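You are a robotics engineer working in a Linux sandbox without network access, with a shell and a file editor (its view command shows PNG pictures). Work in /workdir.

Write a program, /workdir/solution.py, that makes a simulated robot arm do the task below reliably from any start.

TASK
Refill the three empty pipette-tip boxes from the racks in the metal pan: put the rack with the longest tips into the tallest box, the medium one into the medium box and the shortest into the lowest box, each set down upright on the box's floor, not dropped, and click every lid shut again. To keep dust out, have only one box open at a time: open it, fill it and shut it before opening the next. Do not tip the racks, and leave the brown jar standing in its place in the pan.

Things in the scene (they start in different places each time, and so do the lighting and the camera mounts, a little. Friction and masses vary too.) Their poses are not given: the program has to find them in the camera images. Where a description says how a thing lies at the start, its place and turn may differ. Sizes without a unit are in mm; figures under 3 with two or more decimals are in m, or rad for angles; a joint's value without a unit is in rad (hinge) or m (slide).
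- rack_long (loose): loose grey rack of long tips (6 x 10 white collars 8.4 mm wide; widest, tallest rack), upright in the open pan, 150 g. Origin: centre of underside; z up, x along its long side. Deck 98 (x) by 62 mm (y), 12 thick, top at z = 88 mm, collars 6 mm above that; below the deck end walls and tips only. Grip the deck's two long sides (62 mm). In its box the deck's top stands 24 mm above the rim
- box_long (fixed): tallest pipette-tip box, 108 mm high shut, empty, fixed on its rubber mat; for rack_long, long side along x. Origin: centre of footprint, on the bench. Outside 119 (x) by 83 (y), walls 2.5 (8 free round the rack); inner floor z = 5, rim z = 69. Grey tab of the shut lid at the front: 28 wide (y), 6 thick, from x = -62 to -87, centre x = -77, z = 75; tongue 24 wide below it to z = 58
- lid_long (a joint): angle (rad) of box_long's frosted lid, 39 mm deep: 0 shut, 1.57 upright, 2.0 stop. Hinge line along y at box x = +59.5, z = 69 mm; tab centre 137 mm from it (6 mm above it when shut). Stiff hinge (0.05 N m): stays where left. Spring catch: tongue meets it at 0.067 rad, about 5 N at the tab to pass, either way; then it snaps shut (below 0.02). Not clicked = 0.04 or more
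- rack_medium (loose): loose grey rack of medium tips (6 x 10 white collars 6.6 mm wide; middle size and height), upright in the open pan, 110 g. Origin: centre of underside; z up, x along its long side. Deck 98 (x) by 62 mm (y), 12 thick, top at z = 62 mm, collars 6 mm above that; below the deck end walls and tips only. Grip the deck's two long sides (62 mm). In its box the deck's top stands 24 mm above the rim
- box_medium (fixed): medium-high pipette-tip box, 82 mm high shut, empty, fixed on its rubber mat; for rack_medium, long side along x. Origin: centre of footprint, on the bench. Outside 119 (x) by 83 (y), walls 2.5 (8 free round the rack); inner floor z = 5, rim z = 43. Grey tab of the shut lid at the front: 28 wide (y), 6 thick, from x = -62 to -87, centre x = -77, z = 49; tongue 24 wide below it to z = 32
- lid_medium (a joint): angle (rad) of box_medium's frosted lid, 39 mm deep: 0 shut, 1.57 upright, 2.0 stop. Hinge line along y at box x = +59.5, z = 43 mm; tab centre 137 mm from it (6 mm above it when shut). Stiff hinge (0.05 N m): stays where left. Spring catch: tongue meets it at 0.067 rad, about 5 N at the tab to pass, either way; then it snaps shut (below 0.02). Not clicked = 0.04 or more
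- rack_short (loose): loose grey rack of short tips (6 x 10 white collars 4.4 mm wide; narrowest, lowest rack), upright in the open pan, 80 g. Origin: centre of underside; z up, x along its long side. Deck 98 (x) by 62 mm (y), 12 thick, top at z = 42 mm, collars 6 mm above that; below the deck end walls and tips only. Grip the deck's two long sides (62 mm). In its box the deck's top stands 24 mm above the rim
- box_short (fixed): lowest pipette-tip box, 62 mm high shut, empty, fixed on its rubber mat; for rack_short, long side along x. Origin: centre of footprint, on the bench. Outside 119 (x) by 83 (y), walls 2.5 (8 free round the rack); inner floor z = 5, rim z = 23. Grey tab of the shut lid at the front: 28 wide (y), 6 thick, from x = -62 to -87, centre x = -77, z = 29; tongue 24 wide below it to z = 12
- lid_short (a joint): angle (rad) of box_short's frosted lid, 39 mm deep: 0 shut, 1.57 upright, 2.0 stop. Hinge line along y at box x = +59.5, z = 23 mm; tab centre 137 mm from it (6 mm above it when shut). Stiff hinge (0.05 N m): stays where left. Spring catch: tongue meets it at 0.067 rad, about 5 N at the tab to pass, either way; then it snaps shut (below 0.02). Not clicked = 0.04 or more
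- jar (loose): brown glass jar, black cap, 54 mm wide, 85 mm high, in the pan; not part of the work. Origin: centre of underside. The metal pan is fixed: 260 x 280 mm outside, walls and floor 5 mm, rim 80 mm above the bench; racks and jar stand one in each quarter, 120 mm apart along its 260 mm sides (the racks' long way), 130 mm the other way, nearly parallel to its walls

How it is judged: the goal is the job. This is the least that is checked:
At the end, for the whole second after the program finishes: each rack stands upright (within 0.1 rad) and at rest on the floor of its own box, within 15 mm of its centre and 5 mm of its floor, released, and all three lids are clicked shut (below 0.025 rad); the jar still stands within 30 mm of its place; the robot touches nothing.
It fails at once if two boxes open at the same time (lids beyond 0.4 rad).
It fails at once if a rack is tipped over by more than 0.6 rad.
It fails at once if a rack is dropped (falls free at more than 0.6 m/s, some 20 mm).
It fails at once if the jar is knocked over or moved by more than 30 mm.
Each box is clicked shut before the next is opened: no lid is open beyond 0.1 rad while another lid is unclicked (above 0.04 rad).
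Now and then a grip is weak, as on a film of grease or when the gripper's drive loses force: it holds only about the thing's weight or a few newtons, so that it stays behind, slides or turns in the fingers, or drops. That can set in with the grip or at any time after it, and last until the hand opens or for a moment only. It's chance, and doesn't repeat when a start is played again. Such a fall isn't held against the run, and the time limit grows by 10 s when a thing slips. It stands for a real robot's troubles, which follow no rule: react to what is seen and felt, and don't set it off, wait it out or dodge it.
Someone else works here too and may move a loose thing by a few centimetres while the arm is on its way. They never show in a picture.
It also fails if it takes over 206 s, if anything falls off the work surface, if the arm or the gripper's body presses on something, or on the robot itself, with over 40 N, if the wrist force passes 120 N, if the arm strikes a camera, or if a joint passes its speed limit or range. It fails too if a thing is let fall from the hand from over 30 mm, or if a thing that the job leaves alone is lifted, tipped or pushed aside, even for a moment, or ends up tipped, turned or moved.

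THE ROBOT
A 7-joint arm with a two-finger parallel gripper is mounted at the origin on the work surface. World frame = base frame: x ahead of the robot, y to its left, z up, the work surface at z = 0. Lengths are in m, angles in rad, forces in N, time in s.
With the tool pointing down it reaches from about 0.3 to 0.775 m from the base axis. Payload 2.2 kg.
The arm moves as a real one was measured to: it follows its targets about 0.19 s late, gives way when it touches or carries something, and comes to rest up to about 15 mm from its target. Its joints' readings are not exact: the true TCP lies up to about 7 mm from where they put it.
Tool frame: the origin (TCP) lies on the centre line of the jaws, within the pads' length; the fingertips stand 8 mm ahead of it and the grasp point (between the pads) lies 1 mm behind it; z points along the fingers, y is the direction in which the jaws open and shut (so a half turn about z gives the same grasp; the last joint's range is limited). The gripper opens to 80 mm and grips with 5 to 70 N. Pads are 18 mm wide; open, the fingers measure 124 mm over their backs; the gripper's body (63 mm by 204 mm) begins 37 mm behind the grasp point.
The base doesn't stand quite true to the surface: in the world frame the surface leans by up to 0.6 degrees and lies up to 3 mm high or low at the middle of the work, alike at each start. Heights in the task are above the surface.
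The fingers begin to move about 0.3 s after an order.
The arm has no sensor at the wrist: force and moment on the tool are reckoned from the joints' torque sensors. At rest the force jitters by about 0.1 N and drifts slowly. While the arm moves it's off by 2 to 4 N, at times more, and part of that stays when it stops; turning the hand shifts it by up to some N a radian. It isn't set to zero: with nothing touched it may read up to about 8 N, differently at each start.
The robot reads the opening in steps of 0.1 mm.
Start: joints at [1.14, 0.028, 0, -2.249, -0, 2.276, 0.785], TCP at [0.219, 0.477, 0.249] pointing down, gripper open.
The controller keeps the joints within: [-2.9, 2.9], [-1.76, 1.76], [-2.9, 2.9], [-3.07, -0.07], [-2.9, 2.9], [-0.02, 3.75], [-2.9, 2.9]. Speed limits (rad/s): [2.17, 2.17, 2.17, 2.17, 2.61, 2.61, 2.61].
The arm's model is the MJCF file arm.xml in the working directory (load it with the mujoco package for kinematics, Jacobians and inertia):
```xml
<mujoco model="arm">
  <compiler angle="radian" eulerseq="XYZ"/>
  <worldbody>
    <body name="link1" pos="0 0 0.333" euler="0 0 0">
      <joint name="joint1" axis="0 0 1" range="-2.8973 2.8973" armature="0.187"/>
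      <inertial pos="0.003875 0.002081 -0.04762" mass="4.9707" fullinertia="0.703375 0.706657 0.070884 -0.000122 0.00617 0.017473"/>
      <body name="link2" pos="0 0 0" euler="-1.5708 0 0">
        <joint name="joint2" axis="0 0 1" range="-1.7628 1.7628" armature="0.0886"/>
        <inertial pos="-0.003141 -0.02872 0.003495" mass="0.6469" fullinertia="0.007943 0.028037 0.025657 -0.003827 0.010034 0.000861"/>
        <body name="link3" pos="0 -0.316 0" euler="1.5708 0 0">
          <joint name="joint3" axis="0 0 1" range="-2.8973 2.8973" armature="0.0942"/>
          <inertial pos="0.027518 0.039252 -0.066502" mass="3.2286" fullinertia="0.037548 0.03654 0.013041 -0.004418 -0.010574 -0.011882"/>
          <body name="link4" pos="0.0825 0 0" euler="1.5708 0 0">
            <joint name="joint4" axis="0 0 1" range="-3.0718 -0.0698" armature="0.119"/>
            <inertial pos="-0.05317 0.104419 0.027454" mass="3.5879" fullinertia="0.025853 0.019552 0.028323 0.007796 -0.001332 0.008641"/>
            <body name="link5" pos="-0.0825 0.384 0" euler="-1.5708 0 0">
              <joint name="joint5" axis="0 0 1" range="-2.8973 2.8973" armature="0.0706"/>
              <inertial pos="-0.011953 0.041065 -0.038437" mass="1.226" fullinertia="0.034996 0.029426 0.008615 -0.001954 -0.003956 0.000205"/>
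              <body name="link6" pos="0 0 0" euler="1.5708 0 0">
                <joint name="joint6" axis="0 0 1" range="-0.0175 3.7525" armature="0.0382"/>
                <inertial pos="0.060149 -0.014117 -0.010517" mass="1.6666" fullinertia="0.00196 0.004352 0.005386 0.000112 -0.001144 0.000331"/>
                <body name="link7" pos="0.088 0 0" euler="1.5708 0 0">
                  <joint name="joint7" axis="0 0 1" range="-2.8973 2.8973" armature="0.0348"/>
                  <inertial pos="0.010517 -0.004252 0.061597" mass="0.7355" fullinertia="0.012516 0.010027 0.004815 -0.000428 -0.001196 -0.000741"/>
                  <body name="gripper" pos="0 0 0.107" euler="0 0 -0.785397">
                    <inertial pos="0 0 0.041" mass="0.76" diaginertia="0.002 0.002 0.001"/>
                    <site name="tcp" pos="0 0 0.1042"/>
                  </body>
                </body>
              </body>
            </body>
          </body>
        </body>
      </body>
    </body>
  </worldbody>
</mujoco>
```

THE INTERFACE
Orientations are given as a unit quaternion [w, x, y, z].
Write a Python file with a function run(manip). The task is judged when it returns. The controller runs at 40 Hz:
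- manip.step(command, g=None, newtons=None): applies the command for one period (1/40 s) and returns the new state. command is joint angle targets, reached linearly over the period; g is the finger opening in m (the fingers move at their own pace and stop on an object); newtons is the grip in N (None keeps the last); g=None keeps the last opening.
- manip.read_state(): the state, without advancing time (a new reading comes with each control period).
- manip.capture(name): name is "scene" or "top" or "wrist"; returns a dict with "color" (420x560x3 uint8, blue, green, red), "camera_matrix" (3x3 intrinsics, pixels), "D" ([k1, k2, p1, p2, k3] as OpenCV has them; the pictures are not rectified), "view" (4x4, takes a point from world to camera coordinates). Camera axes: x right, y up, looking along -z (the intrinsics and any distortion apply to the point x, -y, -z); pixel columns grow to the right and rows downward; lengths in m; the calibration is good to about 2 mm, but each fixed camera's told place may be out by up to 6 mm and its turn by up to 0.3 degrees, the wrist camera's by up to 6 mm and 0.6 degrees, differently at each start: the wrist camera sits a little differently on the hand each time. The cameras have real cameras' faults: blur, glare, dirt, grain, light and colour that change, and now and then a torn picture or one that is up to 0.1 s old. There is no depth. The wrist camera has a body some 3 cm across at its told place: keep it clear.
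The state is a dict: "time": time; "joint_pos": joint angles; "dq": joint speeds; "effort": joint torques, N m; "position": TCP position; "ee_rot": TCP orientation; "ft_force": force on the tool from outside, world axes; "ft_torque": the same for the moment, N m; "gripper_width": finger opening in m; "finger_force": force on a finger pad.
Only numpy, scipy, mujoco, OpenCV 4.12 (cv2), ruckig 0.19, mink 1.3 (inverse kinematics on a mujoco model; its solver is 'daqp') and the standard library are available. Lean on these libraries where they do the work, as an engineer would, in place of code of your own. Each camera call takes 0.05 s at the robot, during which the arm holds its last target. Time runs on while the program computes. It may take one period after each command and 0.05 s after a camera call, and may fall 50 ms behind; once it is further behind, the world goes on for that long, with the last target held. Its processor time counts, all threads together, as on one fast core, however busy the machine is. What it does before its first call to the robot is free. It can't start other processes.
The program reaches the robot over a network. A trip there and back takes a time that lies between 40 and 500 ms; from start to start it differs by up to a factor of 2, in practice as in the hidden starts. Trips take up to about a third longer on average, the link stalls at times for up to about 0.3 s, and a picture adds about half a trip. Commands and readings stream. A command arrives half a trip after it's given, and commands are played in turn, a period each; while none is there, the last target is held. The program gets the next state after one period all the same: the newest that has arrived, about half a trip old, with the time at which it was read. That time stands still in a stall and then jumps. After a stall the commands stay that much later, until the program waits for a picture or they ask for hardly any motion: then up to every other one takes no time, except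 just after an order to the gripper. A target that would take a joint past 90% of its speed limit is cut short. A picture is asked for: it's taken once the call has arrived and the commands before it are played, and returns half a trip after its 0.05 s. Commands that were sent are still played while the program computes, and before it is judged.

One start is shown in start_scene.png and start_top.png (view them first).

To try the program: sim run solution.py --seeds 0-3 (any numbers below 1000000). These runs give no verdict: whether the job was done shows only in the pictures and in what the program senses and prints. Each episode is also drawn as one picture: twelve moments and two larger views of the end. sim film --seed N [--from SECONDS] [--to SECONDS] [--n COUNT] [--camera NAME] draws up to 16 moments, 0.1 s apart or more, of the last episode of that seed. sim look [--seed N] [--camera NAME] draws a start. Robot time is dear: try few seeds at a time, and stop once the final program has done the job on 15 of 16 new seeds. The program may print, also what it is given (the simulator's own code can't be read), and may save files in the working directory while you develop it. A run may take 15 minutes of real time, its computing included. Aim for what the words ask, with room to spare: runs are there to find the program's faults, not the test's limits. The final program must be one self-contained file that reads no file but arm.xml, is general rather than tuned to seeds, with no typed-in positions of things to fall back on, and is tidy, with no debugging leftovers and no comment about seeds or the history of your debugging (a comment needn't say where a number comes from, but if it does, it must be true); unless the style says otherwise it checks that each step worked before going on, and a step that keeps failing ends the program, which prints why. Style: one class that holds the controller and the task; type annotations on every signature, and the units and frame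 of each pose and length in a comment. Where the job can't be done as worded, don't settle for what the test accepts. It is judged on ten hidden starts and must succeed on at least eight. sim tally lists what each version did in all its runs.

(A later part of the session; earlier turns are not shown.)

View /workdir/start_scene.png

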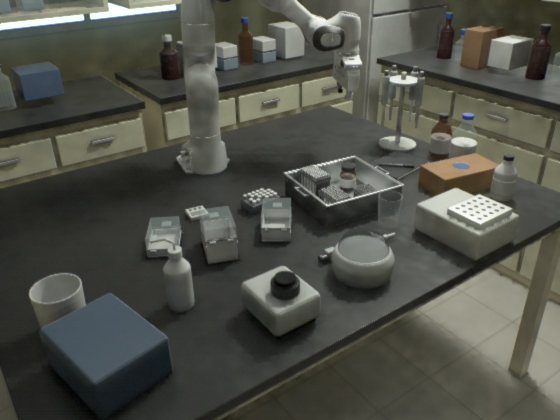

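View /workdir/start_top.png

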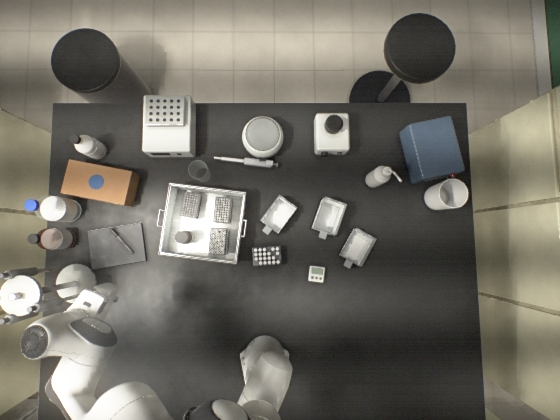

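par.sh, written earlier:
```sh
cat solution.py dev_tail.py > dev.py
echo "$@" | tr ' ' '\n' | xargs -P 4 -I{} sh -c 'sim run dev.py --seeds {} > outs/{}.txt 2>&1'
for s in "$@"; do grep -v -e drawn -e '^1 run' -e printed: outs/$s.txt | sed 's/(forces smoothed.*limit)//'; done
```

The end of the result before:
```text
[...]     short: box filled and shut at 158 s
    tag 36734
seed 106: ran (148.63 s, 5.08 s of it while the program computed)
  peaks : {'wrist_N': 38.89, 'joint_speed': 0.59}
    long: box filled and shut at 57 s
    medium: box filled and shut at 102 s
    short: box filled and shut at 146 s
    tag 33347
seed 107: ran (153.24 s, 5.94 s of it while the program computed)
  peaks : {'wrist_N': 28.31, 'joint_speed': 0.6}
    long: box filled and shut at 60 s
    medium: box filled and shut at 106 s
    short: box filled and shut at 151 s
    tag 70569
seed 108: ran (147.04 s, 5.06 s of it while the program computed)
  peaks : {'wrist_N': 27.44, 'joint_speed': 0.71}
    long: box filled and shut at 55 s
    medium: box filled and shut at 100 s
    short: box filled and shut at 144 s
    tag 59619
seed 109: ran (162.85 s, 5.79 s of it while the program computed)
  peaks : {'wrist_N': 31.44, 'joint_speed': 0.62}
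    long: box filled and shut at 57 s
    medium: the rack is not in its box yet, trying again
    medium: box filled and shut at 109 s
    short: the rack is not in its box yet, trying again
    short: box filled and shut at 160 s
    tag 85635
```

```bash
cd /workdir; sed -n '/medium: box/,$p' runs/36734.txt | grep -v settle | cut -c1-150 | head -50; echo;  sed -n '/long: box/,$p' runs/85635.txt | grep -e in_hand -e pick -e PRINT -e grip; echo; cat runs/33347.txt | head -50 | cut -c1-140
```

View /workdir/pics/film_26_11.png

```text
 100.6 PRINT medium: box filled and shut at 101 s
 103.2 fit_box short -> (0.800 [ 403.2 -332.6   -0.8    0.     0.  -501.7])  cpu 0.08
 103.2 tab_hold short -> [ 0.  0. -6.  0.  0.  0.] miss [-0.4  1.6  0.7] w 0.4 ff 0 cpu 0.00
 106.9 grip  -> True miss [-0.3  1.3  0.1] w 27.8 ff 25 cpu 0.07
 111.4 swing_tab short -> 1.676 miss [  0.8   1.3 -21.3] w 48.0 ff 0 cpu 0.86
 115.3 find_jar  -> [476.5 290.7  -2.6   0.    0.  -42.7]  cpu 0.18
 115.3 find_rack short -> (46 [ 607.7  291.4   38.9   34.  -115.7  -35.4])  cpu 1.19
 117.3 find_jar  -> [476.5 290.7  -2.6   0.    0.  -42.7]  cpu 0.21
 117.3 find_rack short -> (56 [ 607.4  291.1   39.2   24.5 -114.5  -39.5])  cpu 0.88
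 117.3 find_in_pan short -> False miss [-0.6 -0.5  0.5] w 76.0 ff 0 cpu 2.96
 119.6 find_rack short -> (51 [600.1 286.1  54.3  23.1 -17.6 -32.7])  cpu 1.02
 119.6 find_rack short -> (51 [600.1 286.1  54.3  23.1 -17.7 -32.7])  cpu 1.91
 119.6 find_rack short -> (28 [573.6 270.5 140.  -25.9 -61.5 752.6])  cpu 1.02
 119.6 find_rack short -> (51 [600.1 286.1  54.3  22.9 -17.7 -32.7])  cpu 0.99
 119.6 find_rack short -> (41 [ 590.1  285.8   59.7  -51.6 -192.4  -45.5])  cpu 1.08
 119.6 find_rack short -> (0 [  446.4   256.5   123.5    50.6  -346.5 -1377.1])  cpu 0.34
 119.6 find_rack short -> (51 [600.1 286.1  54.3  23.1 -17.7 -32.7])  cpu 1.47
 119.6 find_rack short -> (40 [ 589.8  285.6   58.8  245.6 -433.4  -93.3])  cpu 1.44
 119.6 find_rack short -> (28 [580.1 282.8 141.2 -59.9 -37.5 744.9])  cpu 1.89
 119.6 find_rack short -> (37 [590.5 286.   52.9  -2.5 154.5 -37. ])  cpu 0.88
 119.6 find_rack short -> (51 [600.1 286.1  54.3  23.1 -17.6 -32.7])  cpu 1.43
 119.6 find_rack short -> (0 [  456.8   263.    183.5  -349.4   -20.3 -1284.7])  cpu 0.37
 119.6 find_rack short -> (51 [600.1 286.1  54.3  23.2 -17.6 -32.6])  cpu 1.03
 119.6 find_rack short -> (51 [600.1 286.   54.3  23.5 -17.4 -32.6])  cpu 1.01
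 119.6 find_rack short -> (0 [  446.4   256.5   142.5  -120.9   329.3 -1588.4])  cpu 0.36
 119.6 find_rack short -> (51 [600.1 286.1  54.3  23.  -17.9 -32.7])  cpu 0.90
 119.6 find_rack short -> (51 [600.1 286.1  54.3  23.5 -18.3 -32.7])  cpu 1.76
 119.6 find_rack short -> (0 [  737.7   307.    193.8   430.   -242.2 -1563.9])  cpu 0.35
 119.6 find_rack short -> (28 [ 601.9  278.6   47.1 -617.5  -96.9 -155.8])  cpu 1.88
 119.6 find_rack short -> (26 [ 582.7  280.3   98.3 -432.3  294.3    2.5])  cpu 1.02
 119.6 find_rack short -> (0 [  452.8   257.9   175.6  -240.3  -431.1 -1452.9])  cpu 0.40
 119.6 find_rack short -> (51 [600.1 286.1  54.3  23.5 -17.9 -32.6])  cpu 1.04
 119.6 find_rack short -> (47 [600.4 286.2  53.7  41.9 -45.5 -31.2])  cpu 1.91
 119.6 find_rack short -> (0 [  450.1   255.4    88.6   307.3   387.7 -1285. ])  cpu 0.38
 119.6 find_rack short -> (27 [596.9 286.4  46.7 180.7 376.3   4. ])  cpu 0.98
 119.6 find_rack short -> (45 [599.5 285.7  52.2  27.8 138.5 -35.2])  cpu 1.04
 119.6 find_rack short -> (0 [  457.1   256.3   192.9  -400.    290.6 -1450.1])  cpu 0.38
 119.6 find_lost short -> True miss [ 0.   0.1 -0.2] w 76.0 ff 0 cpu 28.47
 129.6 find_rack short -> (60 [599.8 285.4  54.    6.6  -7.  -36.8])  cpu 0.47
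 129.6 measure_rack short -> True miss [-1.9 -1.3 -0.9] w 76.0 ff 0 cpu 0.69
 129.6 plan_grip short -> [600.  285.5  34.   36.6  -7.  -36.8] miss [-1.9 -1.3 -0.9] w 76.0 ff 0 cpu 0.06
 132.3 grip  -> True miss [-0.2 -0.1  1. ] w 61.8 ff 40 cpu 0.07
 133.7 find_rack short -> (31 [598.8 283.9  66.8   4.3  -5.1 -34.5])  cpu 0.68
 133.7 in_hand short -> [  0.2  -0.2  18.7 -32.2   1.3   2.6] miss [-1.2 -0.7  2.1] w 61.6 ff 40 cpu 0.77
 133.7 pick short -> [  0.2  -0.2  18.7 -32.2   1.3   2.6] miss [-1.2 -0.7  2.1] w 61.6 ff 40 cpu 1.84
 137.7 carry short -> True miss [-12.4   6.1  45.2] w 61.6 ff 40 cpu 0.42
 138.8 find_rack short -> (31 [ 404.1 -331.4   84.6   -2.6   -1.8 -501.6])  cpu 0.64
 138.8 in_hand short -> [  0.3  -0.2  18.8 -32.9  -0.    0.5] miss [ 0.9  1.1 -0.6] w 61.6 ff 40 cpu 0.76
 141.4 set_down short -> True miss [-1.   2.6 -0.6] w 61.6 ff 40 cpu 1.03
 144.1 find_rack short -> (60 [ 402.8 -330.3   51.6    6.4   -9.  -501.3])  cpu 0.37

  56.7 PRINT long: box filled and shut at 57 s
  62.5 grip  -> True miss [-0.1  1.3  0.2] w 27.8 ff 25 cpu 0.06
  73.7 plan_grip medium -> [549.2 197.   50.2   2.5  -3.7   7.7] miss [-2.5 -1.  -1.6] w 76.0 ff 0 cpu 0.01
  76.2 grip  -> True miss [-0.2  0.   0.6] w 61.6 ff 40 cpu 0.06
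  77.5 in_hand medium -> [ 0.5 -0.5 22.4  0.1 -0.7  0.6] miss [-1.1 -0.3  1.6] w 61.9 ff 13 cpu 0.78
  80.3 pick medium -> None miss [  1.9   0.4 -27.1] w 76.0 ff 0 cpu 2.08
  81.2 PRINT medium: the rack is not in its box yet, trying again
  82.2 plan_grip medium -> [548.8 196.4  50.1   3.2  -4.9   8.6] miss [0.1 0.  0.6] w 76.0 ff 0 cpu 0.01
  84.8 grip  -> True miss [-0.1 -0.2  0.6] w 61.6 ff 40 cpu 0.07
  86.1 in_hand medium -> [ 0.5 -0.5 22.4  0.1  0.2  0.5] miss [-1.  -0.5  1.6] w 61.8 ff 34 cpu 0.69
  86.1 pick medium -> [ 0.5 -0.5 22.4  0.1  0.2  0.5] miss [-1.  -0.5  1.6] w 61.8 ff 34 cpu 1.54
  90.2 in_hand medium -> [ 0.3 -0.5 22.3 -0.1  2.3  0.6] miss [ 0.7  0.6 -0.2] w 61.8 ff 34 cpu 0.69
 100.5 grip  -> True miss [-0.8  1.1  0.1] w 27.8 ff 25 cpu 0.07
 109.1 PRINT medium: box filled and shut at 109 s
 115.0 grip  -> True miss [-0.1  0.8  0.2] w 27.8 ff 25 cpu 0.07
 125.4 plan_grip short -> [545.3 337.5  36.4   1.6  -5.9  52.3] miss [-3.8 -2.6 -1. ] w 76.0 ff 0 cpu 0.12
 128.1 grip  -> True miss [ 0.1 -0.3  0.9] w 61.6 ff 40 cpu 0.08
 129.4 in_hand short -> [ 0.5 -0.5 12.2  0.9  8.3  1.6] miss [-1.  -1.   1.7] w 61.5 ff 40 cpu 0.88
 132.1 pick short -> None miss [  1.9   0.6 -21. ] w 76.0 ff 0 cpu 2.16
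 132.9 PRINT short: the rack is not in its box yet, trying again
 134.2 plan_grip short -> [545.1 336.3  36.3   1.2  -6.   52.8] miss [-0.7 -0.2  1.5] w 76.0 ff 0 cpu 0.14
 136.8 grip  -> True miss [-0.1 -0.1  0.9] w 61.6 ff 40 cpu 0.07
 138.0 in_hand short -> [ 0.5 -0.4 16.3 -0.2  2.5  1.1] miss [-1.1 -0.7  1.7] w 61.6 ff 40 cpu 0.73
 138.0 pick short -> [ 0.5 -0.4 16.3 -0.2  2.5  1.1] miss [-1.1 -0.7  1.7] w 61.6 ff 40 cpu 1.84
 142.0 in_hand short -> [ 0.4 -0.5 16.2  0.5  3.5  1.5] miss [ 0.6  0.3 -0.9] w 61.6 ff 40 cpu 0.82
 151.0 grip  -> True miss [-1.   0.4  0. ] w 27.8 ff 25 cpu 0.08
 160.0 PRINT short: box filled and shut at 160 s

   0.2 spot_pan  -> [490. 286.   0.   0.   0. 170.]  cpu 0.59
   0.2 spot_boxes  -> ([ 503.  -172.     0.     0.     0.  -642.4] [ 401.  -343.     0.     0.     0.  -669.7] [ 583.   -58.     0.     0.  
  12.5 fit_fingers  -> (0.723 [-1.6 -0.8  2.4 -1.4  0.1 -0.3])  cpu 0.78
  12.5 fit_box long -> (0.226 [ 588.6  -54.6  -10.3    0.     0.  -570. ])  cpu 0.21
  12.5 fit_box medium -> (0.339 [ 584.8  -58.2  -18.9    0.     0.  -570.7])  cpu 0.22
  12.5 fit_box short -> (0.850 [ 584.8  -58.2    1.1    0.     0.  -570.8])  cpu 0.20
  12.5 fit_box long -> (0.110 [ 500.7 -170.1  -25.4    0.     0.  -632.8])  cpu 0.20
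  12.5 fit_box medium -> (0.847 [ 500.7 -170.     0.6    0.     0.  -632.6])  cpu 0.20
  12.5 fit_box short -> (0.601 [ 500.8 -170.3   -7.3    0.     0.  -631.4])  cpu 0.16
  12.5 fit_box long -> (0.859 [ 399.6 -340.8   -1.     0.     0.  -678.7])  cpu 0.18
  12.5 fit_box medium -> (0.505 [ 401.5 -340.3   -9.3    0.     0.  -680.2])  cpu 0.16
  12.5 fit_box short -> (0.482 [ 399.8 -338.9    9.8    0.     0.  -679.7])  cpu 0.17
  12.5 fit_pan  -> (0.536 [497.  287.9  -1.3   0.    0.  175. ])  cpu 0.21
  12.5 find_rack long -> (60 [563.4 232.8  99.7  -3.1  -9.5 122.6])  cpu 0.50
  12.5 find_rack medium -> (60 [538.8 356.2  73.5  -1.   -5.5 103.8])  cpu 0.55
  12.5 find_rack short -> (60 [448.  209.6  52.7  -3.9  -5.5  99.8])  cpu 0.47
  12.5 find_jar  -> [426.1 338.4  -1.3   0.    0.  175. ]  cpu 0.04
  12.5 survey  -> None miss [ 0.3  1.  -0.3] w 80.5 ff 0 cpu 7.08
  15.0 fit_box long -> (0.793 [ 399.6 -340.7   -1.     0.     0.  -678.4])  cpu 0.13
  15.0 tab_hold long -> [ 0.  0. -6.  0.  0.  0.] miss [-0.5  0.6  0.1] w 80.5 ff 0 cpu 0.00
  17.6 settle  -> True miss [-0.   1.3 -0.1] w 48.0 ff 0 cpu 0.09
  18.3 grip  -> True miss [ 0.1  1.2 -0. ] w 27.8 ff 25 cpu 0.07
  22.7 swing_tab long -> 1.673 miss [ -0.1   0.8 -15.9] w 48.0 ff 0 cpu 0.89
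  26.7 find_jar  -> [426.1 338.4  -1.3   0.    0.  175. ]  cpu 0.35
  26.7 find_rack long -> (60 [563.4 232.8  99.7  -2.8 -10.3 122.6])  cpu 0.46
  26.7 find_rack medium -> (60 [538.8 356.2  73.5  -1.   -6.2 103.8])  cpu 0.44
  26.7 find_rack short -> (60 [448.1 209.6  52.6  -6.8  -8.2  99.5])  cpu 0.43
  26.7 find_in_pan long -> True miss [ 0.2  0.  -0.2] w 76.0 ff 0 cpu 2.14
  29.4 find_rack long -> (60 [563.6 233.6  99.4  -2.4  -7.7 122.8])  cpu 0.49
  29.4 measure_rack long -> True miss [-1.7 -0.9 -1.5] w 76.0 ff 0 cpu 0.74
  29.4 plan_grip long -> [563.7 233.5  76.4  -2.4  -7.7 122.8] miss [-1.7 -0.9 -1.5] w 76.0 ff 0 cpu 0.01
  31.4 settle  -> True miss [-0.4 -0.6  0.2] w 76.0 ff 0 cpu 0.07
  32.0 grip  -> True miss [ 0.  -0.4  0.6] w 61.8 ff 40 cpu 0.07
  33.3 find_rack long -> (30 [562.8 232.5 112.8  -5.6  -8.2 119.5])  cpu 0.72
  33.3 in_hand long -> [ 0.  -0.3 22.5 -3.4 -0.4 -2.2] miss [-0.9 -0.8  1.9] w 61.6 ff 40 cpu 0.82
  33.3 pick long -> [ 0.  -0.3 22.5 -3.4 -0.4 -2.2] miss [-0.9 -0.8  1.9] w 61.6 ff 40 cpu 1.89
  36.9 carry long -> True miss [-13.2  18.8  34.2] w 61.6 ff 40 cpu 0.38
  38.1 find_rack long -> (30 [ 400.4 -340.1  176.8    0.2    4.4 -674.2])  cpu 0.47
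  38.1 in_hand long -> [-0.  -0.3 22.3 -3.3  5.9  1.9] miss [ 0.8  0.5 -0. ] w 61.6 ff 40 cpu 0.58
  40.5 settle  -> True miss [0.  1.6 0.7] w 61.6 ff 40 cpu 0.07
  41.4 set_down long -> True miss [-0.9  2.3 -0.3] w 61.6 ff 40 cpu 0.89
  44.2 find_rack long -> (60 [ 398.5 -338.6   97.8   -1.6   -5.5 -678.5])  cpu 0.43
  44.2 measure_rack long -> True miss [-1.4  1.6  1.6] w 76.0 ff 0 cpu 0.62
  44.2 tab_hold long -> [ 0.  0. -6.  0.  0.  0.] miss [-1.4  1.6  1.6] w 76.0 ff 0 cpu 0.00
  48.0 settle  -> True miss [-0.7  1.1 -0.1] w 48.0 ff 0 cpu 0.07
  48.6 grip  -> True miss [-0.6  1.1 -0. ] w 27.8 ff 25 cpu 0.06
  52.6 swing_tab long -> 0.439 miss [ -0.2   0.9 -16.7] w 48.0 ff 0 cpu 0.86
  57.4 press_lid long -> True miss [ -0.2   2.  -15.9] w 0.4 ff 0 cpu 0.50
  57.4 PRINT long: box filled and shut at 57 s
  60.2 fit_box medium -> (0.782 [ 500.8 -169.9    0.3    0.     0.  -633.1])  cpu 0.12
```

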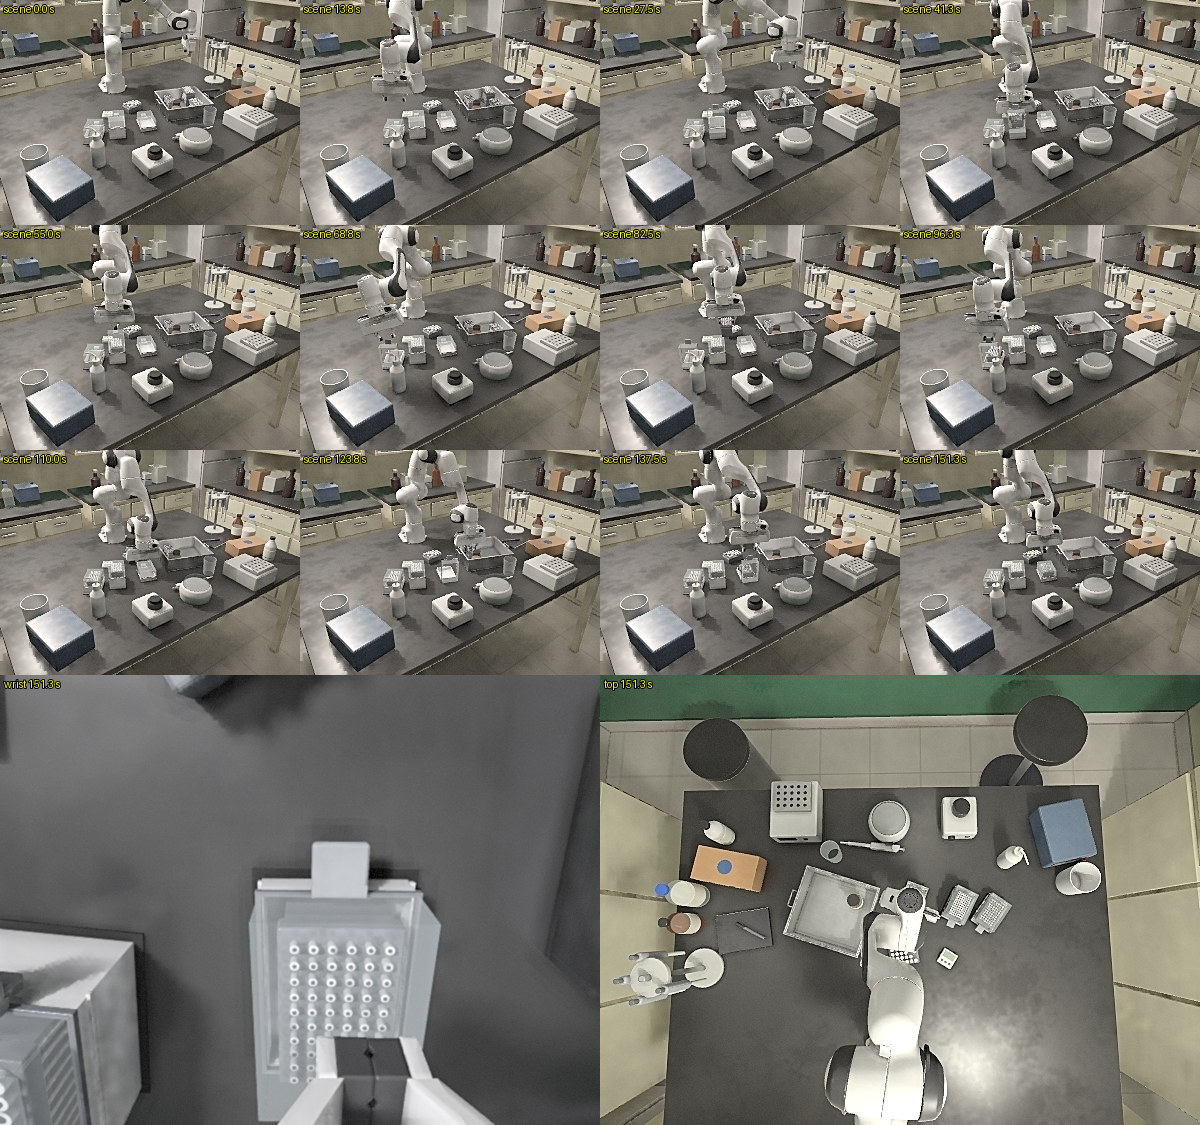

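```bash
cd /workdir && cat -n solution.py | sed -n 1,480p
```

```bash
cd /workdir && cat -n solution.py | sed -n '481,$p' | head -c 29000; 
```

```bash
cd /workdir && cat par.sh dev_tail.py t_reg.py t_h.py ed.py; sim tally; nproc
```

```text
     1	"""Refill three pipette-tip boxes from the racks in the pan, one box at a time.
     2	
     3	The top camera gives rough places; the wrist camera, calibrated on the fingertips, measures
     4	each thing just before it is handled. Each lid is opened by its tab, the rack is set in, and
     5	the lid is swung down and pressed until it clicks.
     6	
     7	Units are m, rad, N, kg and s; "px" marks pixels. A pose is a 4x4 matrix in the world frame
     8	unless a comment says otherwise. Frames:
     9	  hand  origin midway between the fingertips, z back along the fingers, y along the jaws'
    10	        travel, x away from the wrist camera (so the camera stays clear of an open lid)
    11	  box   origin at the centre of the footprint, x towards the hinge, z up
    12	  pan   origin at the centre of the footprint, x along the 260 mm sides, z up
    13	  rack  origin at the centre of the collars' tops, x along the long side, z up
    14	"""
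    15	import itertools
    16	from collections import namedtuple
    17	from typing import Any, Callable, Optional, Sequence
    18	
    19	import cv2
    20	import mink
    21	import mujoco
    22	import numpy as np
    23	import ruckig
    24	from scipy.optimize import least_squares
    25	from scipy.spatial.transform import Rotation
    26	
    27	Array = np.ndarray
    28	# rim: z in the box frame; height: rack's underside to collars' tops; collar: width; mass in kg
    29	Kind = namedtuple("Kind", "name rim height collar mass")
    30	# grey picture, intrinsics (px), distortion, pose of the camera
    31	Shot = namedtuple("Shot", "grey matrix distortion camera")
    32	# upright block: its pose, and in that frame its half sizes in x and y, top z and corner radius
    33	Block = namedtuple("Block", "pose half top radius", defaults=(0.0,))
    34	
    35	# Tallest first, so that no taller rack is left to stand in the hand's way.
    36	KINDS = (Kind("long", 0.069, 0.094, 0.0084, 0.150),
    37	         Kind("medium", 0.043, 0.068, 0.0066, 0.110),
    38	         Kind("short", 0.023, 0.048, 0.0044, 0.080))
    39	FLOOR = 0.005                     # z of the floor in the box and pan frames
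    40	BOX_HALF = (0.0595, 0.0415)       # box frame, x and y; the hinge is at x = BOX_HALF[0]
    41	LID_DEPTH = 0.039
    42	LID_REACH = 0.148                 # hinge to the tab's tip
    43	TAB_WIDTH = 0.028
    44	TAB = (-0.078, 0.0, 0.006)        # pinch point of the shut lid: box frame, z from the rim
    45	LID_OPEN, LID_AJAR = 1.7, 0.4     # lid angles: for filling; where pinching gives way to pressing
    46	PAN_HALF = (0.135, 0.145)         # pan frame, x and y, over the rolled rim
    47	PAN_INSIDE = (0.125, 0.135)
    48	PAN_RIM = 0.080
    49	JAR_TOP, CAP_RADIUS = 0.090, 0.0233   # top as z in the pan frame
    50	QUARTER = (0.060, 0.065)           # pan frame, x and y of the places of the racks and the jar
    51	RACK_HALF = (0.049, 0.031)        # rack frame, x and y of the deck
    52	COLLAR_HEIGHT, COLLAR_PITCH = 0.006, 0.009
    53	LOW_THINGS = 0.047                # world z up to which other things lie in front of the boxes
    54	CARRY_HEIGHT = 0.128              # world z that clears the pan's contents and the shut boxes
    55	MARGIN = 0.0045                   # clearance wanted round the hand
    56	JAWS_RACK, JAWS_TAB = 0.076, 0.048   # openings for the approach
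    57	RACK_GRIP, TAB_GRIP = 40.0, 25.0
    58	TRIES = 4
    59	
    60	PERIOD = 0.025
    61	LAG = 0.45                        # usual time from a command to the reading of its effect
    62	TOOL = np.array([[-1, 0, 0, 0], [0, 1, 0, 0], [0, 0, -1, 0.008], [0, 0, 0, 1.0]])  # TCP in the hand frame
    63	# True minus read joint angles, from a bundle adjustment of wrist pictures of the racks.
    64	JOINT_OFFSET = np.array([-7.3, 1.2, -0.1, -1.8, 14.1, -11.0, -19.3]) / 1000
    65	# The arm's springs and friction, fitted to recorded free motion.
    66	JOINT_STIFFNESS = np.array([19.0, 21.0, 35.5, 24.5, 35.0, 25.5, 10.0])     # N m/rad
    67	WRIST_STIFFNESS = np.array([400.0, 400.0, 400.0, 13.2, 13.2, 13.2])        # N/m, N m/rad
    68	WRIST_BEHIND = 0.12                                                        # spring's centre behind the TCP
    69	JOINT_FRICTION = np.array([0.43, 0.35, 0.51, 0.31, 0.82, 0.64, 0.31])      # N m
    70	LOAD_FRICTION = 0.017                                                      # share of the gravity torque
    71	JOINT_BIAS = np.array([-0.09, 0.42, -0.11, -0.65, -0.03, -0.12, -0.03])    # N m
    72	TIP_STIFFNESS = 600.0                                                      # N/m, roughly, at the TCP
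    73	HAND_SAG = 3.66                                                            # N
    74	# Edges of the open +y finger that the wrist camera sees, hand frame.
    75	FINGER_LINES = np.array([[(-7.1, 42.0, 0.1), (-7.1, 54.0, 0.1)], [(-7.2, 50.5, 1.2), (-8.1, 49.9, 15.4)],
    76	                         [(-7.2, 55.7, 2.1), (-8.1, 55.1, 14.8)], [(-5.4, 49.5, 15.5), (3.4, 49.4, 15.5)],
    77	                         [(-8.6, 57.3, 17.6), (-8.6, 61.7, 25.1)]]) / 1000
    78	
    79	
    80	# ---------------------------------------------------------------- geometry
    81	
    82	def pose(x: float = 0, y: float = 0, z: float = 0, roll: float = 0, pitch: float = 0, yaw: float = 0) -> Array:
    83	    """Pose from a place and turns about the fixed x, y and z axes."""
    84	    out = np.eye(4)
    85	    out[:3, :3] = Rotation.from_euler("xyz", (roll, pitch, yaw)).as_matrix()
    86	    out[:3, 3] = x, y, z
    87	    return out
    88	
    89	
    90	def coords(frame: Array) -> Array:
    91	    """The six arguments of `pose` that give `frame`."""
    92	    return np.r_[frame[:3, 3], Rotation.from_matrix(frame[:3, :3]).as_euler("xyz")]
    93	
    94	
    95	def inverse(frame: Array) -> Array:
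    96	    return np.linalg.inv(frame)
    97	
    98	
    99	def apply(frame: Array, points: Array) -> Array:
   100	    """Points given in `frame`, expressed in its parent frame."""
   101	    return np.asarray(points) @ frame[:3, :3].T + frame[:3, 3]
   102	
   103	
   104	def at_height(frame: Array, z: float) -> Array:
   105	    """`frame` moved straight up or down to world height z."""
   106	    return pose(z=z - frame[2, 3]) @ frame
   107	
   108	
   109	def span(half: float, step: float) -> Array:
   110	    count = round(half / step)
   111	    return np.arange(-count, count + 1) * step
   112	
   113	
   114	def grid(*axes: Sequence[float]) -> Array:
   115	    return np.stack(np.meshgrid(*axes, indexing="ij"), -1).reshape(-1, len(axes))
   116	
   117	
   118	def chain(corners: Array, step: float, closed: bool = True) -> Array:
   119	    """Edge samples `step` apart along a polyline: pairs of a point and one just ahead of it."""
   120	    corners = np.asarray(corners, float)
   121	    out = []
   122	    for a, b in list(zip(corners, np.roll(corners, -1, 0)))[:None if closed else -1]:
   123	        length = np.linalg.norm(b - a)
   124	        count = max(1, round(length / step))
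   125	        points = a + (b - a) * ((np.arange(count) + 0.5) / count)[:, None]
   126	        out.append(np.stack([points, points + (b - a) / length * 1e-3], 1))
   127	    return np.concatenate(out)
   128	
   129	
   130	def rectangle(half: Sequence[float], z: float, step: float) -> Array:
   131	    return chain([(sx * half[0], sy * half[1], z) for sx, sy in ((1, 1), (-1, 1), (-1, -1), (1, -1))], step)
   132	
   133	
   134	def circle(radius: float, z: float, count: int) -> Array:
   135	    angle = np.linspace(0, -2 * np.pi, count, endpoint=False)
   136	    return np.c_[radius * np.cos(angle), radius * np.sin(angle), np.full(count, z)]
   137	
   138	
   139	def profile(length: float, speed: float, accel: float) -> Array:
   140	    """Share of `length` covered after each period of a jerk-limited move from rest to rest."""
   141	    task, path = ruckig.InputParameter(1), ruckig.Trajectory(1)
   142	    length = max(length, 1e-4)
   143	    task.target_position = [length]
   144	    task.max_velocity, task.max_acceleration, task.max_jerk = [speed], [accel], [8 * accel]
   145	    ruckig.Ruckig(1).calculate(task, path)
   146	    times = np.linspace(0, path.duration, int(path.duration / PERIOD) + 2)[1:]
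   147	    return np.array([path.at_time(t)[0][0] for t in times]) / length
   148	
   149	
   150	COLLARS = grid(np.arange(-4.5, 5), np.arange(-2.5, 3), [0]) * COLLAR_PITCH   # rack frame
   151	# Outline of the gripper's body, the wrist and the wrist camera, hand frame.
   152	BODY = np.concatenate([rectangle((0.022, 0.100), 0.046, 0.006)[:, 0], grid([0], span(0.096, 0.006), [0.046]),
   153	                       rectangle((0.028, 0.104), 0.056, 0.008)[:, 0], rectangle((0.0315, 0.104), 0.070, 0.02)[:, 0],
   154	                       circle(0.046, 0.112, 12), circle(0.02, 0.072, 8) + (-0.085, -0.02, 0)])
   155	
   156	
   157	def best_hand(build: Callable[..., Array], options: Array, cost: Array, opening: float,
   158	              blocks: Sequence[Block]) -> tuple[float, Array, Array]:
   159	    """The cheapest hand pose `build(*option)`, counting lack of clearance: (cost, pose, option)."""
   160	    finger = np.array([(x, opening / 2 + y, z) for x in (-0.009, 0.009)
   161	                       for y, z in ((0, 0), (0.015, 0), (0.015, 0.016), (0.021, 0.028), (0.022, 0.044))])
   162	    points = np.concatenate([BODY, finger, finger * (1, -1, 1)])
   163	    into = np.array([inverse(b.pose) for b in blocks])
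   164	    half = np.array([b.half for b in blocks])[:, None]
   165	    top, radius = np.array([(b.top, b.radius) for b in blocks]).T[..., None]
   166	    best = (np.inf, np.eye(4), options[0])
   167	    for i in np.argsort(cost):
   168	        if cost[i] >= best[0]:
   169	            break
   170	        hand = build(*options[i])
   171	        world = apply(hand, points)
   172	        local = world @ into[:, :3, :3].transpose(0, 2, 1) + into[:, None, :3, 3]
   173	        side = np.abs(local[..., :2]) - half
   174	        beside = np.hypot(*np.maximum(side, 0).T).T + np.minimum(side.max(-1), 0) - radius
   175	        gap = min(np.maximum(beside, local[..., 2] - top).min(), world[:len(BODY), 2].min() - LOW_THINGS)
   176	        total = cost[i] + (max(MARGIN - gap, 0) / 0.001) ** 2
   177	        if total < best[0]:
   178	            best = (total, hand, options[i])
   179	    return best
   180	
   181	
   182	# ---------------------------------------------------------------- vision
   183	
   184	def project(shot: Shot, points: Array) -> Array:
   185	    """Where points (in the frame that the camera's pose is given in) fall in the picture, px."""
   186	    local = (points - shot.camera[:3, 3]) @ shot.camera[:3, :3]
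   187	    xy = local[..., :2] * (1, -1) / np.maximum(-local[..., 2:], 1e-3)
   188	    r2 = (xy * xy).sum(-1, keepdims=True)
   189	    k1, k2 = shot.distortion[:2]
   190	    return xy * (1 + r2 * (k1 + k2 * r2)) * np.diag(shot.matrix)[:2] + shot.matrix[:2, 2]
   191	
   192	
   193	def sample(image: Array, px: Array) -> Array:
   194	    """Image values at an (n, m, 2) array of places; zero outside the picture."""
   195	    return cv2.remap(image, px.astype(np.float32), None, cv2.INTER_LINEAR)
   196	
   197	
   198	def edge_field(shot: Shot, blur: float) -> Array:
   199	    """Brightness gradient, scaled to about 1 at any edge that stands out from the grain; blur in px."""
   200	    smooth = cv2.GaussianBlur(shot.grey, (0, 0), blur)
   201	    dx, dy = (cv2.Sobel(smooth, cv2.CV_32F, *order, scale=0.125) for order in ((1, 0), (0, 1)))
   202	    size = cv2.magnitude(dx, dy)
   203	    return np.dstack([dx, dy]) / (size + 2 * np.median(size[::4, ::4]) + 0.5)[..., None]
   204	
   205	
   206	def edge_pixels(shot: Shot, edges: Array) -> tuple[Array, Array]:
   207	    """Places (px) of edge samples, and their normals towards the brighter side."""
   208	    px = project(shot, edges)
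   209	    along = px[:, 1] - px[:, 0]
   210	    return px[:, 0], along[:, ::-1] * (1, -1) / np.linalg.norm(along, axis=1, keepdims=True)
   211	
   212	
   213	def match(shot: Shot, field: Array, edges: Array, shifts: Array, signed: bool = True) -> Array:
   214	    """How well (0 to 1) the edges fit the picture after each of the shifts."""
   215	    normal = edge_pixels(shot, edges)[1].astype(np.float32)
   216	    across = np.einsum("ijk,jk->ij", sample(field, project(shot, edges[:, 0] + shifts[:, None])), normal)
   217	    return ((np.maximum(across, 0) if signed else across) ** 2).mean(1)
   218	
   219	
   220	def search(shot: Shot, field: Array, model: Callable[[Array], Array], guess: Array, turns: Array,
   221	           shifts: Array) -> tuple[float, Array]:
   222	    """Score and pose of the best match among turns about z and world shifts of the guess."""
   223	    best = (-1.0, guess)
   224	    for turn in turns:
   225	        frame = guess @ pose(yaw=turn)
   226	        score = match(shot, field, apply(frame, model(frame)), shifts)
   227	        if score.max() > best[0]:
   228	            best = (float(score.max()), pose(*shifts[score.argmax()]) @ frame)
   229	    return best
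   230	
   231	
   232	def robust_fit(misfit: Callable[[Array], Array], start: Array, scale: float) -> Array:
   233	    """Parameters with a unit normal prior that minimise `misfit` (px), ignoring outliers."""
   234	    def residuals(v: Array) -> Array:
   235	        r = misfit(v) / scale
   236	        return np.r_[np.sign(r) * np.sqrt(np.log1p(r * r)), v]
   237	
   238	    return least_squares(residuals, start, method="lm", ftol=1e-3, max_nfev=60).x
   239	
   240	
   241	def snap_edges(shot: Shot, edges: Array, reach: float, signed: bool) -> tuple[Array, Array, Array]:
   242	    """Picture edges within `reach` px of the samples: places (px), normals, and which were found."""
   243	    px, normal = edge_pixels(shot, edges)
   244	    steps = span(reach + 1, 0.5)
   245	    line = px[:, None] + steps[:, None] * normal[:, None]
   246	    smooth = cv2.GaussianBlur(shot.grey, (0, 0), 0.8)
   247	    level = sum(sample(smooth, line + k * normal[:, None, ::-1] * (1, -1)) for k in (-2, 0, 2)) / 3
   248	    slope = level[:, 2:] - level[:, :-2]
   249	    slope = np.maximum(slope, 0) if signed else np.abs(slope)
   250	    peaks = (slope[:, 1:-1] >= slope[:, 2:]) & (slope[:, 1:-1] > slope[:, :-2])
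   251	    rows = np.arange(len(px))
   252	    i = (np.sqrt(slope[:, 1:-1]) * peaks * np.exp(-(steps[2:-2] / reach) ** 2)).argmax(1)
   253	    a, b, c = (slope[rows, i + k] for k in range(3))
   254	    offset = steps[i + 2] + 0.25 * (a - c) / np.minimum(a - 2 * b + c, -1e-6)
   255	    inside = ((px > reach + 2) & (px < np.array(shot.grey.shape[::-1]) - reach - 3)).all(1)
   256	    return px + offset[:, None] * normal, normal, inside & peaks[rows, i] & (b > 1.5)
   257	
   258	
   259	def fit_edges(shots: Sequence[Shot], edges: Array, guess: Array, sigma: Array,
   260	              signed: bool = True) -> tuple[float, Array]:
   261	    """Share of the edges that fit, and the refined pose; sigma is the doubt in the guess's `coords`."""
   262	    def misfit(v: Array) -> Array:
   263	        points = apply(guess @ pose(*v * sigma), edges[:, 0])
   264	        return np.concatenate([((project(shot, points) - px) * normal).sum(1)[found]
   265	                               for shot, (px, normal, found) in zip(shots, seen)])
   266	
   267	    v = np.zeros(6)
   268	    for reach in (5.0, 3.0, 2.0):
   269	        seen = [snap_edges(shot, apply(guess @ pose(*v * sigma), edges), reach, signed) for shot in shots]
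   270	        v = robust_fit(misfit, v, reach / 4)
   271	    return float((np.abs(misfit(v)) < 1).sum() / len(edges) / len(shots)), guess @ pose(*v * sigma)
   272	
   273	
   274	def fit_fingers(shots: Sequence[Shot]) -> tuple[float, Array]:
   275	    """Where the hand frame appears to be, from shots whose camera pose is given in the hand frame."""
   276	    edges = np.concatenate([chain(line * (1, side, 1), 0.0015, False) for line in FINGER_LINES for side in (1, -1)])
   277	    shifts = grid(*[span(0.008, 0.001)] * 3)
   278	    score = sum(match(shot, edge_field(shot, 1.5), edges, shifts, False) for shot in shots)
   279	    return fit_edges(shots, edges, pose(*shifts[score.argmax()]), np.array([3, 3, 3, 2, 1, 2]) / 1000, False)
   280	
   281	
   282	def within_reach(points: Array) -> Array:
   283	    distance = np.hypot(points[..., 0], points[..., 1])
   284	    return (distance > 0.33) & (distance < 0.72) & (points[..., 0] > 0.1)
   285	
   286	
   287	def spot_pan(shot: Shot) -> Array:
   288	    """Rough pose of the pan in a top picture."""
   289	    places = grid(span(0.72, 0.014), span(0.72, 0.014), [0])
   290	    coarse, fine = rectangle(PAN_HALF, PAN_RIM, 0.04), rectangle(PAN_HALF, PAN_RIM, 0.01)
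   291	    _, pan = search(shot, edge_field(shot, 1.8), lambda _: coarse, pose(), span(0.75, 0.075),
   292	                    places[within_reach(places)])
   293	    return search(shot, edge_field(shot, 1.0), lambda _: fine, pan, span(0.08, 0.02),
   294	                  grid(span(0.015, 0.003), span(0.015, 0.003), [0]))[1]
   295	
   296	
   297	def fit_pan(shot: Shot, guess: Array) -> tuple[float, Array]:
   298	    rim = rectangle(PAN_HALF, PAN_RIM, 0.008)
   299	    _, pan = search(shot, edge_field(shot, 1.5), lambda _: rim, guess, span(0.05, 0.0125),
   300	                    grid(span(0.024, 0.002), span(0.024, 0.002), [0]))
   301	    return fit_edges([shot], rim, pan, np.array([5, 5, 2, 0, 0, 30]) / 1000)
   302	
   303	
   304	def find_jar(shot: Shot, guess: Array, reach: float) -> Array:
   305	    """Pose of the jar on the bench within `reach` of the guess, by its cap: a round edge with an even inside."""
   306	    shifts = grid(span(reach, 0.001), span(reach, 0.001), [0])
   307	    places, field = apply(guess, shifts + (0, 0, JAR_TOP)), edge_field(shot, 1.2)
   308	    edge, inside = (match(shot, field, chain(circle(share * CAP_RADIUS, 0, 48), 1), places, False)
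   309	                    for share in (1.0, 0.8))
   310	    return guess @ pose(*shifts[(edge - inside - 4 * np.linalg.norm(shifts, axis=1)).argmax()])
   311	
   312	
   313	def box_edges(shot: Shot, box: Array, kind: Kind, step: float) -> Array:
   314	    """Edge samples (box frame) of the shut box's outline as the camera sees it, and of its tab."""
   315	    corners = grid((-BOX_HALF[0], BOX_HALF[0]), (-BOX_HALF[1], BOX_HALF[1]), (0.002, kind.rim + LID_DEPTH))
   316	    px = project(shot, apply(box, corners)).astype(np.float32)
   317	    outline = corners[cv2.convexHull(px, clockwise=True, returnPoints=False)[:, 0]]
   318	    tab = [(x, y * TAB_WIDTH / 2, kind.rim + 0.008) for x, y in ((-0.062, 1), (-0.087, 1), (-0.087, -1), (-0.062, -1))]
   319	    return np.concatenate([chain(outline, step), chain(tab, 0.7 * step, False)])
   320	
   321	
   322	def spot_boxes(shot: Shot, pan: Array) -> list[Array]:
   323	    """Rough poses of the pale, box-shaped things in a top picture, likeliest first."""
   324	    axis = span(0.85, 0.005)
   325	    places = grid(axis, axis, [0.04]).reshape(len(axis), len(axis), 3)
   326	    flat = np.log(sample(shot.grey, project(shot, places)) + 20)
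   327	    pale = cv2.GaussianBlur(flat, (0, 0), 5) - cv2.GaussianBlur(flat, (0, 0), 12)
   328	    outside = (np.abs(apply(inverse(pan), places)[..., :2]) > np.add(PAN_HALF, 0.025)).any(-1)
   329	    peaks = (pale == cv2.dilate(pale, np.ones((11, 11)))) & within_reach(places) & outside
   330	    field, shifts = edge_field(shot, 1.0), grid(span(0.024, 0.004), span(0.024, 0.004), [0])
   331	    found = []
   332	    for x, y, _ in places[peaks][np.argsort(-pale[peaks])][:10]:
   333	        _, box = search(shot, field, lambda b: box_edges(shot, b, KINDS[1], 0.015),
   334	                        pose(x, y, yaw=np.arctan2(y, x)), span(1.2, 0.15), shifts)
   335	        found.append(search(shot, field, lambda b: box_edges(shot, b, KINDS[1], 0.008), box,
   336	                            span(0.1, 0.05), shifts / 2))
   337	    boxes = []
   338	    for _, box in sorted(found, key=lambda f: -f[0]):
   339	        if all(np.linalg.norm(box[:2, 3] - other[:2, 3]) > 0.07 for other in boxes):
   340	            boxes.append(box)
   341	    return boxes
   342	
   343	
   344	def fit_box(shot: Shot, guess: Array, kind: Kind, reach: float) -> tuple[float, Array]:
   345	    """Fit of a shut box within `reach` of the guess. A box of another kind fits only off the bench."""
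   346	    def model(box: Array) -> Array:
   347	        return box_edges(shot, box, kind, 0.008)
   348	
   349	    _, box = search(shot, edge_field(shot, 2.5), model, guess, span(5 * reach, 0.04),
   350	                    grid(span(reach, 0.002), span(reach, 0.002), [0]))
   351	    _, box = search(shot, edge_field(shot, 1.2), model, box, span(0.03, 0.015),
   352	                    grid(span(0.004, 0.001), span(0.004, 0.001), span(0.006, 0.002)))
   353	    share, box = fit_edges([shot], box_edges(shot, box, kind, 0.004), box, np.array([5, 5, 4, 0, 0, 50]) / 1000)
   354	    return share - max(abs(box[2, 3]) - 0.007, 0) / 0.03, box
   355	
   356	
   357	def collar_map(shot: Shot, rack: Array, kind: Kind, half: Sequence[float], cell: float) -> Array:
   358	    """Likeness (-1 to 1) to a collar of each `cell`-sized spot of the rack frame's xy plane within `half`."""
   359	    xs, ys = span(half[0], cell), span(half[1], cell)
   360	    px = project(shot, apply(rack, grid(xs, ys, [0]))).reshape(len(xs), len(ys), 2)
   361	    flat = sample(shot.grey, px)
   362	    size = 2 * round(COLLAR_PITCH / 2 / cell) + 1
   363	    fine = (np.arange(4 * size) - 2 * size + 0.5) * cell / 4
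   364	    radius = np.hypot(fine, fine[:, None]) / kind.collar
   365	    blur = 3.6 * np.linalg.norm(rack[:3, 3] - shot.camera[:3, 3]) / shot.matrix[0, 0] / cell
   366	
   367	    def correlation(white: Array, window: Array, grain: float) -> Array:
   368	        white = cv2.GaussianBlur(white.astype(np.float32), (0, 0), blur)
   369	        white, window = (cv2.resize(a.astype(np.float32), (size, size), interpolation=cv2.INTER_AREA)
   370	                         for a in (white, window))
   371	        window /= window.sum()
   372	        white -= (white * window).sum()
   373	        variance = np.maximum(cv2.filter2D(flat * flat, -1, window) - cv2.filter2D(flat, -1, window) ** 2, 0)
   374	        return cv2.filter2D(flat, -1, white * window) / np.sqrt((white ** 2 * window).sum() * (variance + grain ** 2))
   375	
   376	    # The white ring on the deck or, where glare makes the deck white too, just the dark hole in the ring.
   377	    likeness = np.maximum(correlation((radius > 0.25) & (radius < 0.5), radius >= 0, 4),
   378	                          correlation(radius > 0.21, radius < 0.43, 18))
   379	    visible = ((px > 0) & (px < np.array(shot.grey.shape[::-1]) - 1)).all(-1).astype(np.uint8)
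   380	    return likeness * cv2.erode(visible, np.ones((size, size)))
   381	
   382	
   383	def search_rack(shot: Shot, guess: Array, kind: Kind, reach: float, turn: float) -> Array:
   384	    """Pose of the best 6 x 10 pattern of collars within `reach` and `turn` of the guess."""
   385	    cell, count = 0.001, round(reach / 0.001)
   386	    likeness = collar_map(shot, guess, kind, (reach + 0.052,) * 2, cell)
   387	    # A place in plain view without a collar counts against the pattern; one out of the picture does not.
   388	    spots = cv2.GaussianBlur((np.maximum(likeness, 0) ** 2 - 0.08 * (likeness != 0)).astype(np.float32), (0, 0), 0.7)
   389	    best = (-1.0, guess)
   390	    for yaw in span(turn, 0.04):
   391	        corners = np.rint(apply(pose(yaw=yaw), COLLARS)[:, :2] / cell).astype(int) + len(spots) // 2 - count
   392	        score = sum(spots[i:i + 2 * count + 1, j:j + 2 * count + 1] for i, j in corners) / len(COLLARS)
   393	        _, peak, _, (j, i) = cv2.minMaxLoc(score)
   394	        if peak > best[0]:
   395	            best = (peak, guess @ pose((i - count) * cell, (j - count) * cell, yaw=yaw))
   396	    return best[1]
   397	
   398	
   399	def fit_rack(shot: Shot, guess: Array, kind: Kind) -> tuple[int, Array]:
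   400	    """Number of collars that fit, and the rack's pose refined on them."""
   401	    def misfit(v: Array) -> Array:
   402	        return (project(shot, apply(guess @ pose(*v * sigma), COLLARS[found])) - px).ravel()
   403	
   404	    cell, half = COLLAR_PITCH / 20, np.array([5.5, 3.5]) * COLLAR_PITCH
   405	    sigma, v = np.array([5, 5, 10, 120, 120, 50]) / 1000, np.zeros(6)
   406	    centres = np.rint((COLLARS[:, :2] + half) / cell).astype(int)
   407	    for reach in (7, 4, 3):
   408	        rack = guess @ pose(*v * sigma)
   409	        like = collar_map(shot, rack, kind, half, cell)
   410	        near = centres[:, None] + grid(*[np.arange(-reach, reach + 1)] * 2)
   411	        i, j = near[np.arange(len(near)), like[near[..., 0], near[..., 1]].argmax(1)].T
   412	        found = like[i, j] > 0.45
   413	        if found.sum() < 8:
   414	            return 0, guess
   415	        fine = [np.clip(0.5 * (a - c) / np.minimum(a - 2 * like[i, j] + c, -1e-3), -0.5, 0.5)
   416	                for a, c in ((like[i - 1, j], like[i + 1, j]), (like[i, j - 1], like[i, j + 1]))]
   417	        points = np.c_[np.c_[i + fine[0], j + fine[1]] * cell - half, np.zeros(len(i))]
   418	        px = project(shot, apply(rack, points[found]))
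   419	        v = robust_fit(misfit, v, reach / 6)
   420	    return int((np.abs(misfit(v)).reshape(-1, 2).max(1) < 1.5).sum()), guess @ pose(*v * sigma)
   421	
   422	
   423	def rows_out(shot: Shot, rack: Array, kind: Kind) -> Array:
   424	    """Shift (x, y, rack frame) by whole rows that best covers the collars: the pattern also fits rows out."""
   425	    likeness = collar_map(shot, rack, kind, np.array([8.5, 5.5]) * COLLAR_PITCH, COLLAR_PITCH / 14)[14:-1:14, 14:-1:14]
   426	    votes = np.clip(likeness - 0.55, -0.15, 0.15) * (likeness != 0)
   427	    return max(grid(range(-3, 4), range(-2, 3)),
   428	               key=lambda s: votes[3 + s[0]:13 + s[0], 2 + s[1]:8 + s[1]].sum() - 0.1 * np.abs(s).sum()) * COLLAR_PITCH
   429	
   430	
   431	def find_rack(shot: Shot, guess: Array, kind: Kind, reach: float, turn: float) -> tuple[int, Array]:
   432	    """Number of collars seen and pose of the rack within `reach` and `turn` of the guess."""
   433	    count, rack = fit_rack(shot, search_rack(shot, guess, kind, reach, turn), kind)
   434	    for _ in range(3):
   435	        if count == 0:
   436	            break
   437	        shift = rows_out(shot, rack, kind)
   438	        if count == len(COLLARS) and not shift.any():
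   439	            break
   440	        before, (count, rack) = count, fit_rack(shot, rack @ pose(*shift), kind)
   441	        if count <= before and not shift.any():
   442	            break
   443	    return count, rack
   444	
   445	
   446	# ---------------------------------------------------------------- controller and task
   447	
   448	class Refiller:
   449	    """Drives the arm and carries out the task. A step that keeps failing raises RuntimeError."""
   450	
   451	    def __init__(self, manip: Any) -> None:
   452	        self.manip = manip
   453	        self.model = mujoco.MjModel.from_xml_path("arm.xml")
   454	        self.data = mujoco.MjData(self.model)
   455	        self.ik = mink.Configuration(self.model)
   456	        self.reach = mink.FrameTask("tcp", "site", position_cost=1.0, orientation_cost=0.2)
   457	        self.elbow = mink.PostureTask(self.model, cost=[0, 0, 0.003, 0, 0, 0, 0])
   458	        self.elbow.set_target(np.zeros(7))
   459	        self.limits = [mink.ConfigurationLimit(self.model, min_distance_from_limits=0.08),
   460	                       mink.VelocityLimit(self.model, {f"joint{i}": 1.2 if i < 5 else 1.9 for i in range(1, 8)})]
   461	        self.state = manip.read_state()
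   462	        self.ik.update(self.state["joint_pos"] + JOINT_OFFSET)
   463	        self.aim = coords(self.hand())   # hand pose last asked for, as `coords`
   464	        self.rate = np.zeros(7)          # joint speeds last asked for
   465	        self.heading = np.zeros(7)       # which way (-1 to 1) each joint last went
   466	        self.drag = np.zeros(7)          # the same, smoothed: share of the friction fed forward
   467	        self.trim = np.zeros(3)          # force (world axes) that takes out a measured miss
   468	        self.push = 0.0                  # downward force to exert; negative bears a load
   469	        self.order = (None, None)        # opening and force for the gripper, not yet sent
   470	        self.mount = np.eye(4)           # true wrist camera in the frame of the told one
   471	        self.pan = np.eye(4)
   472	        self.jar = np.eye(4)
   473	        self.boxes: dict[Kind, Array] = {}
   474	        self.racks: dict[Kind, Array] = {}   # racks that are not yet in their boxes
   475	
   476	    # ------------------------------------------------------------ arm
   477	
   478	    def kinematics(self, joints: Array) -> Array:
   479	        """Hand pose at the joint angles."""
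   480	        self.data.qpos[:] = joints
```

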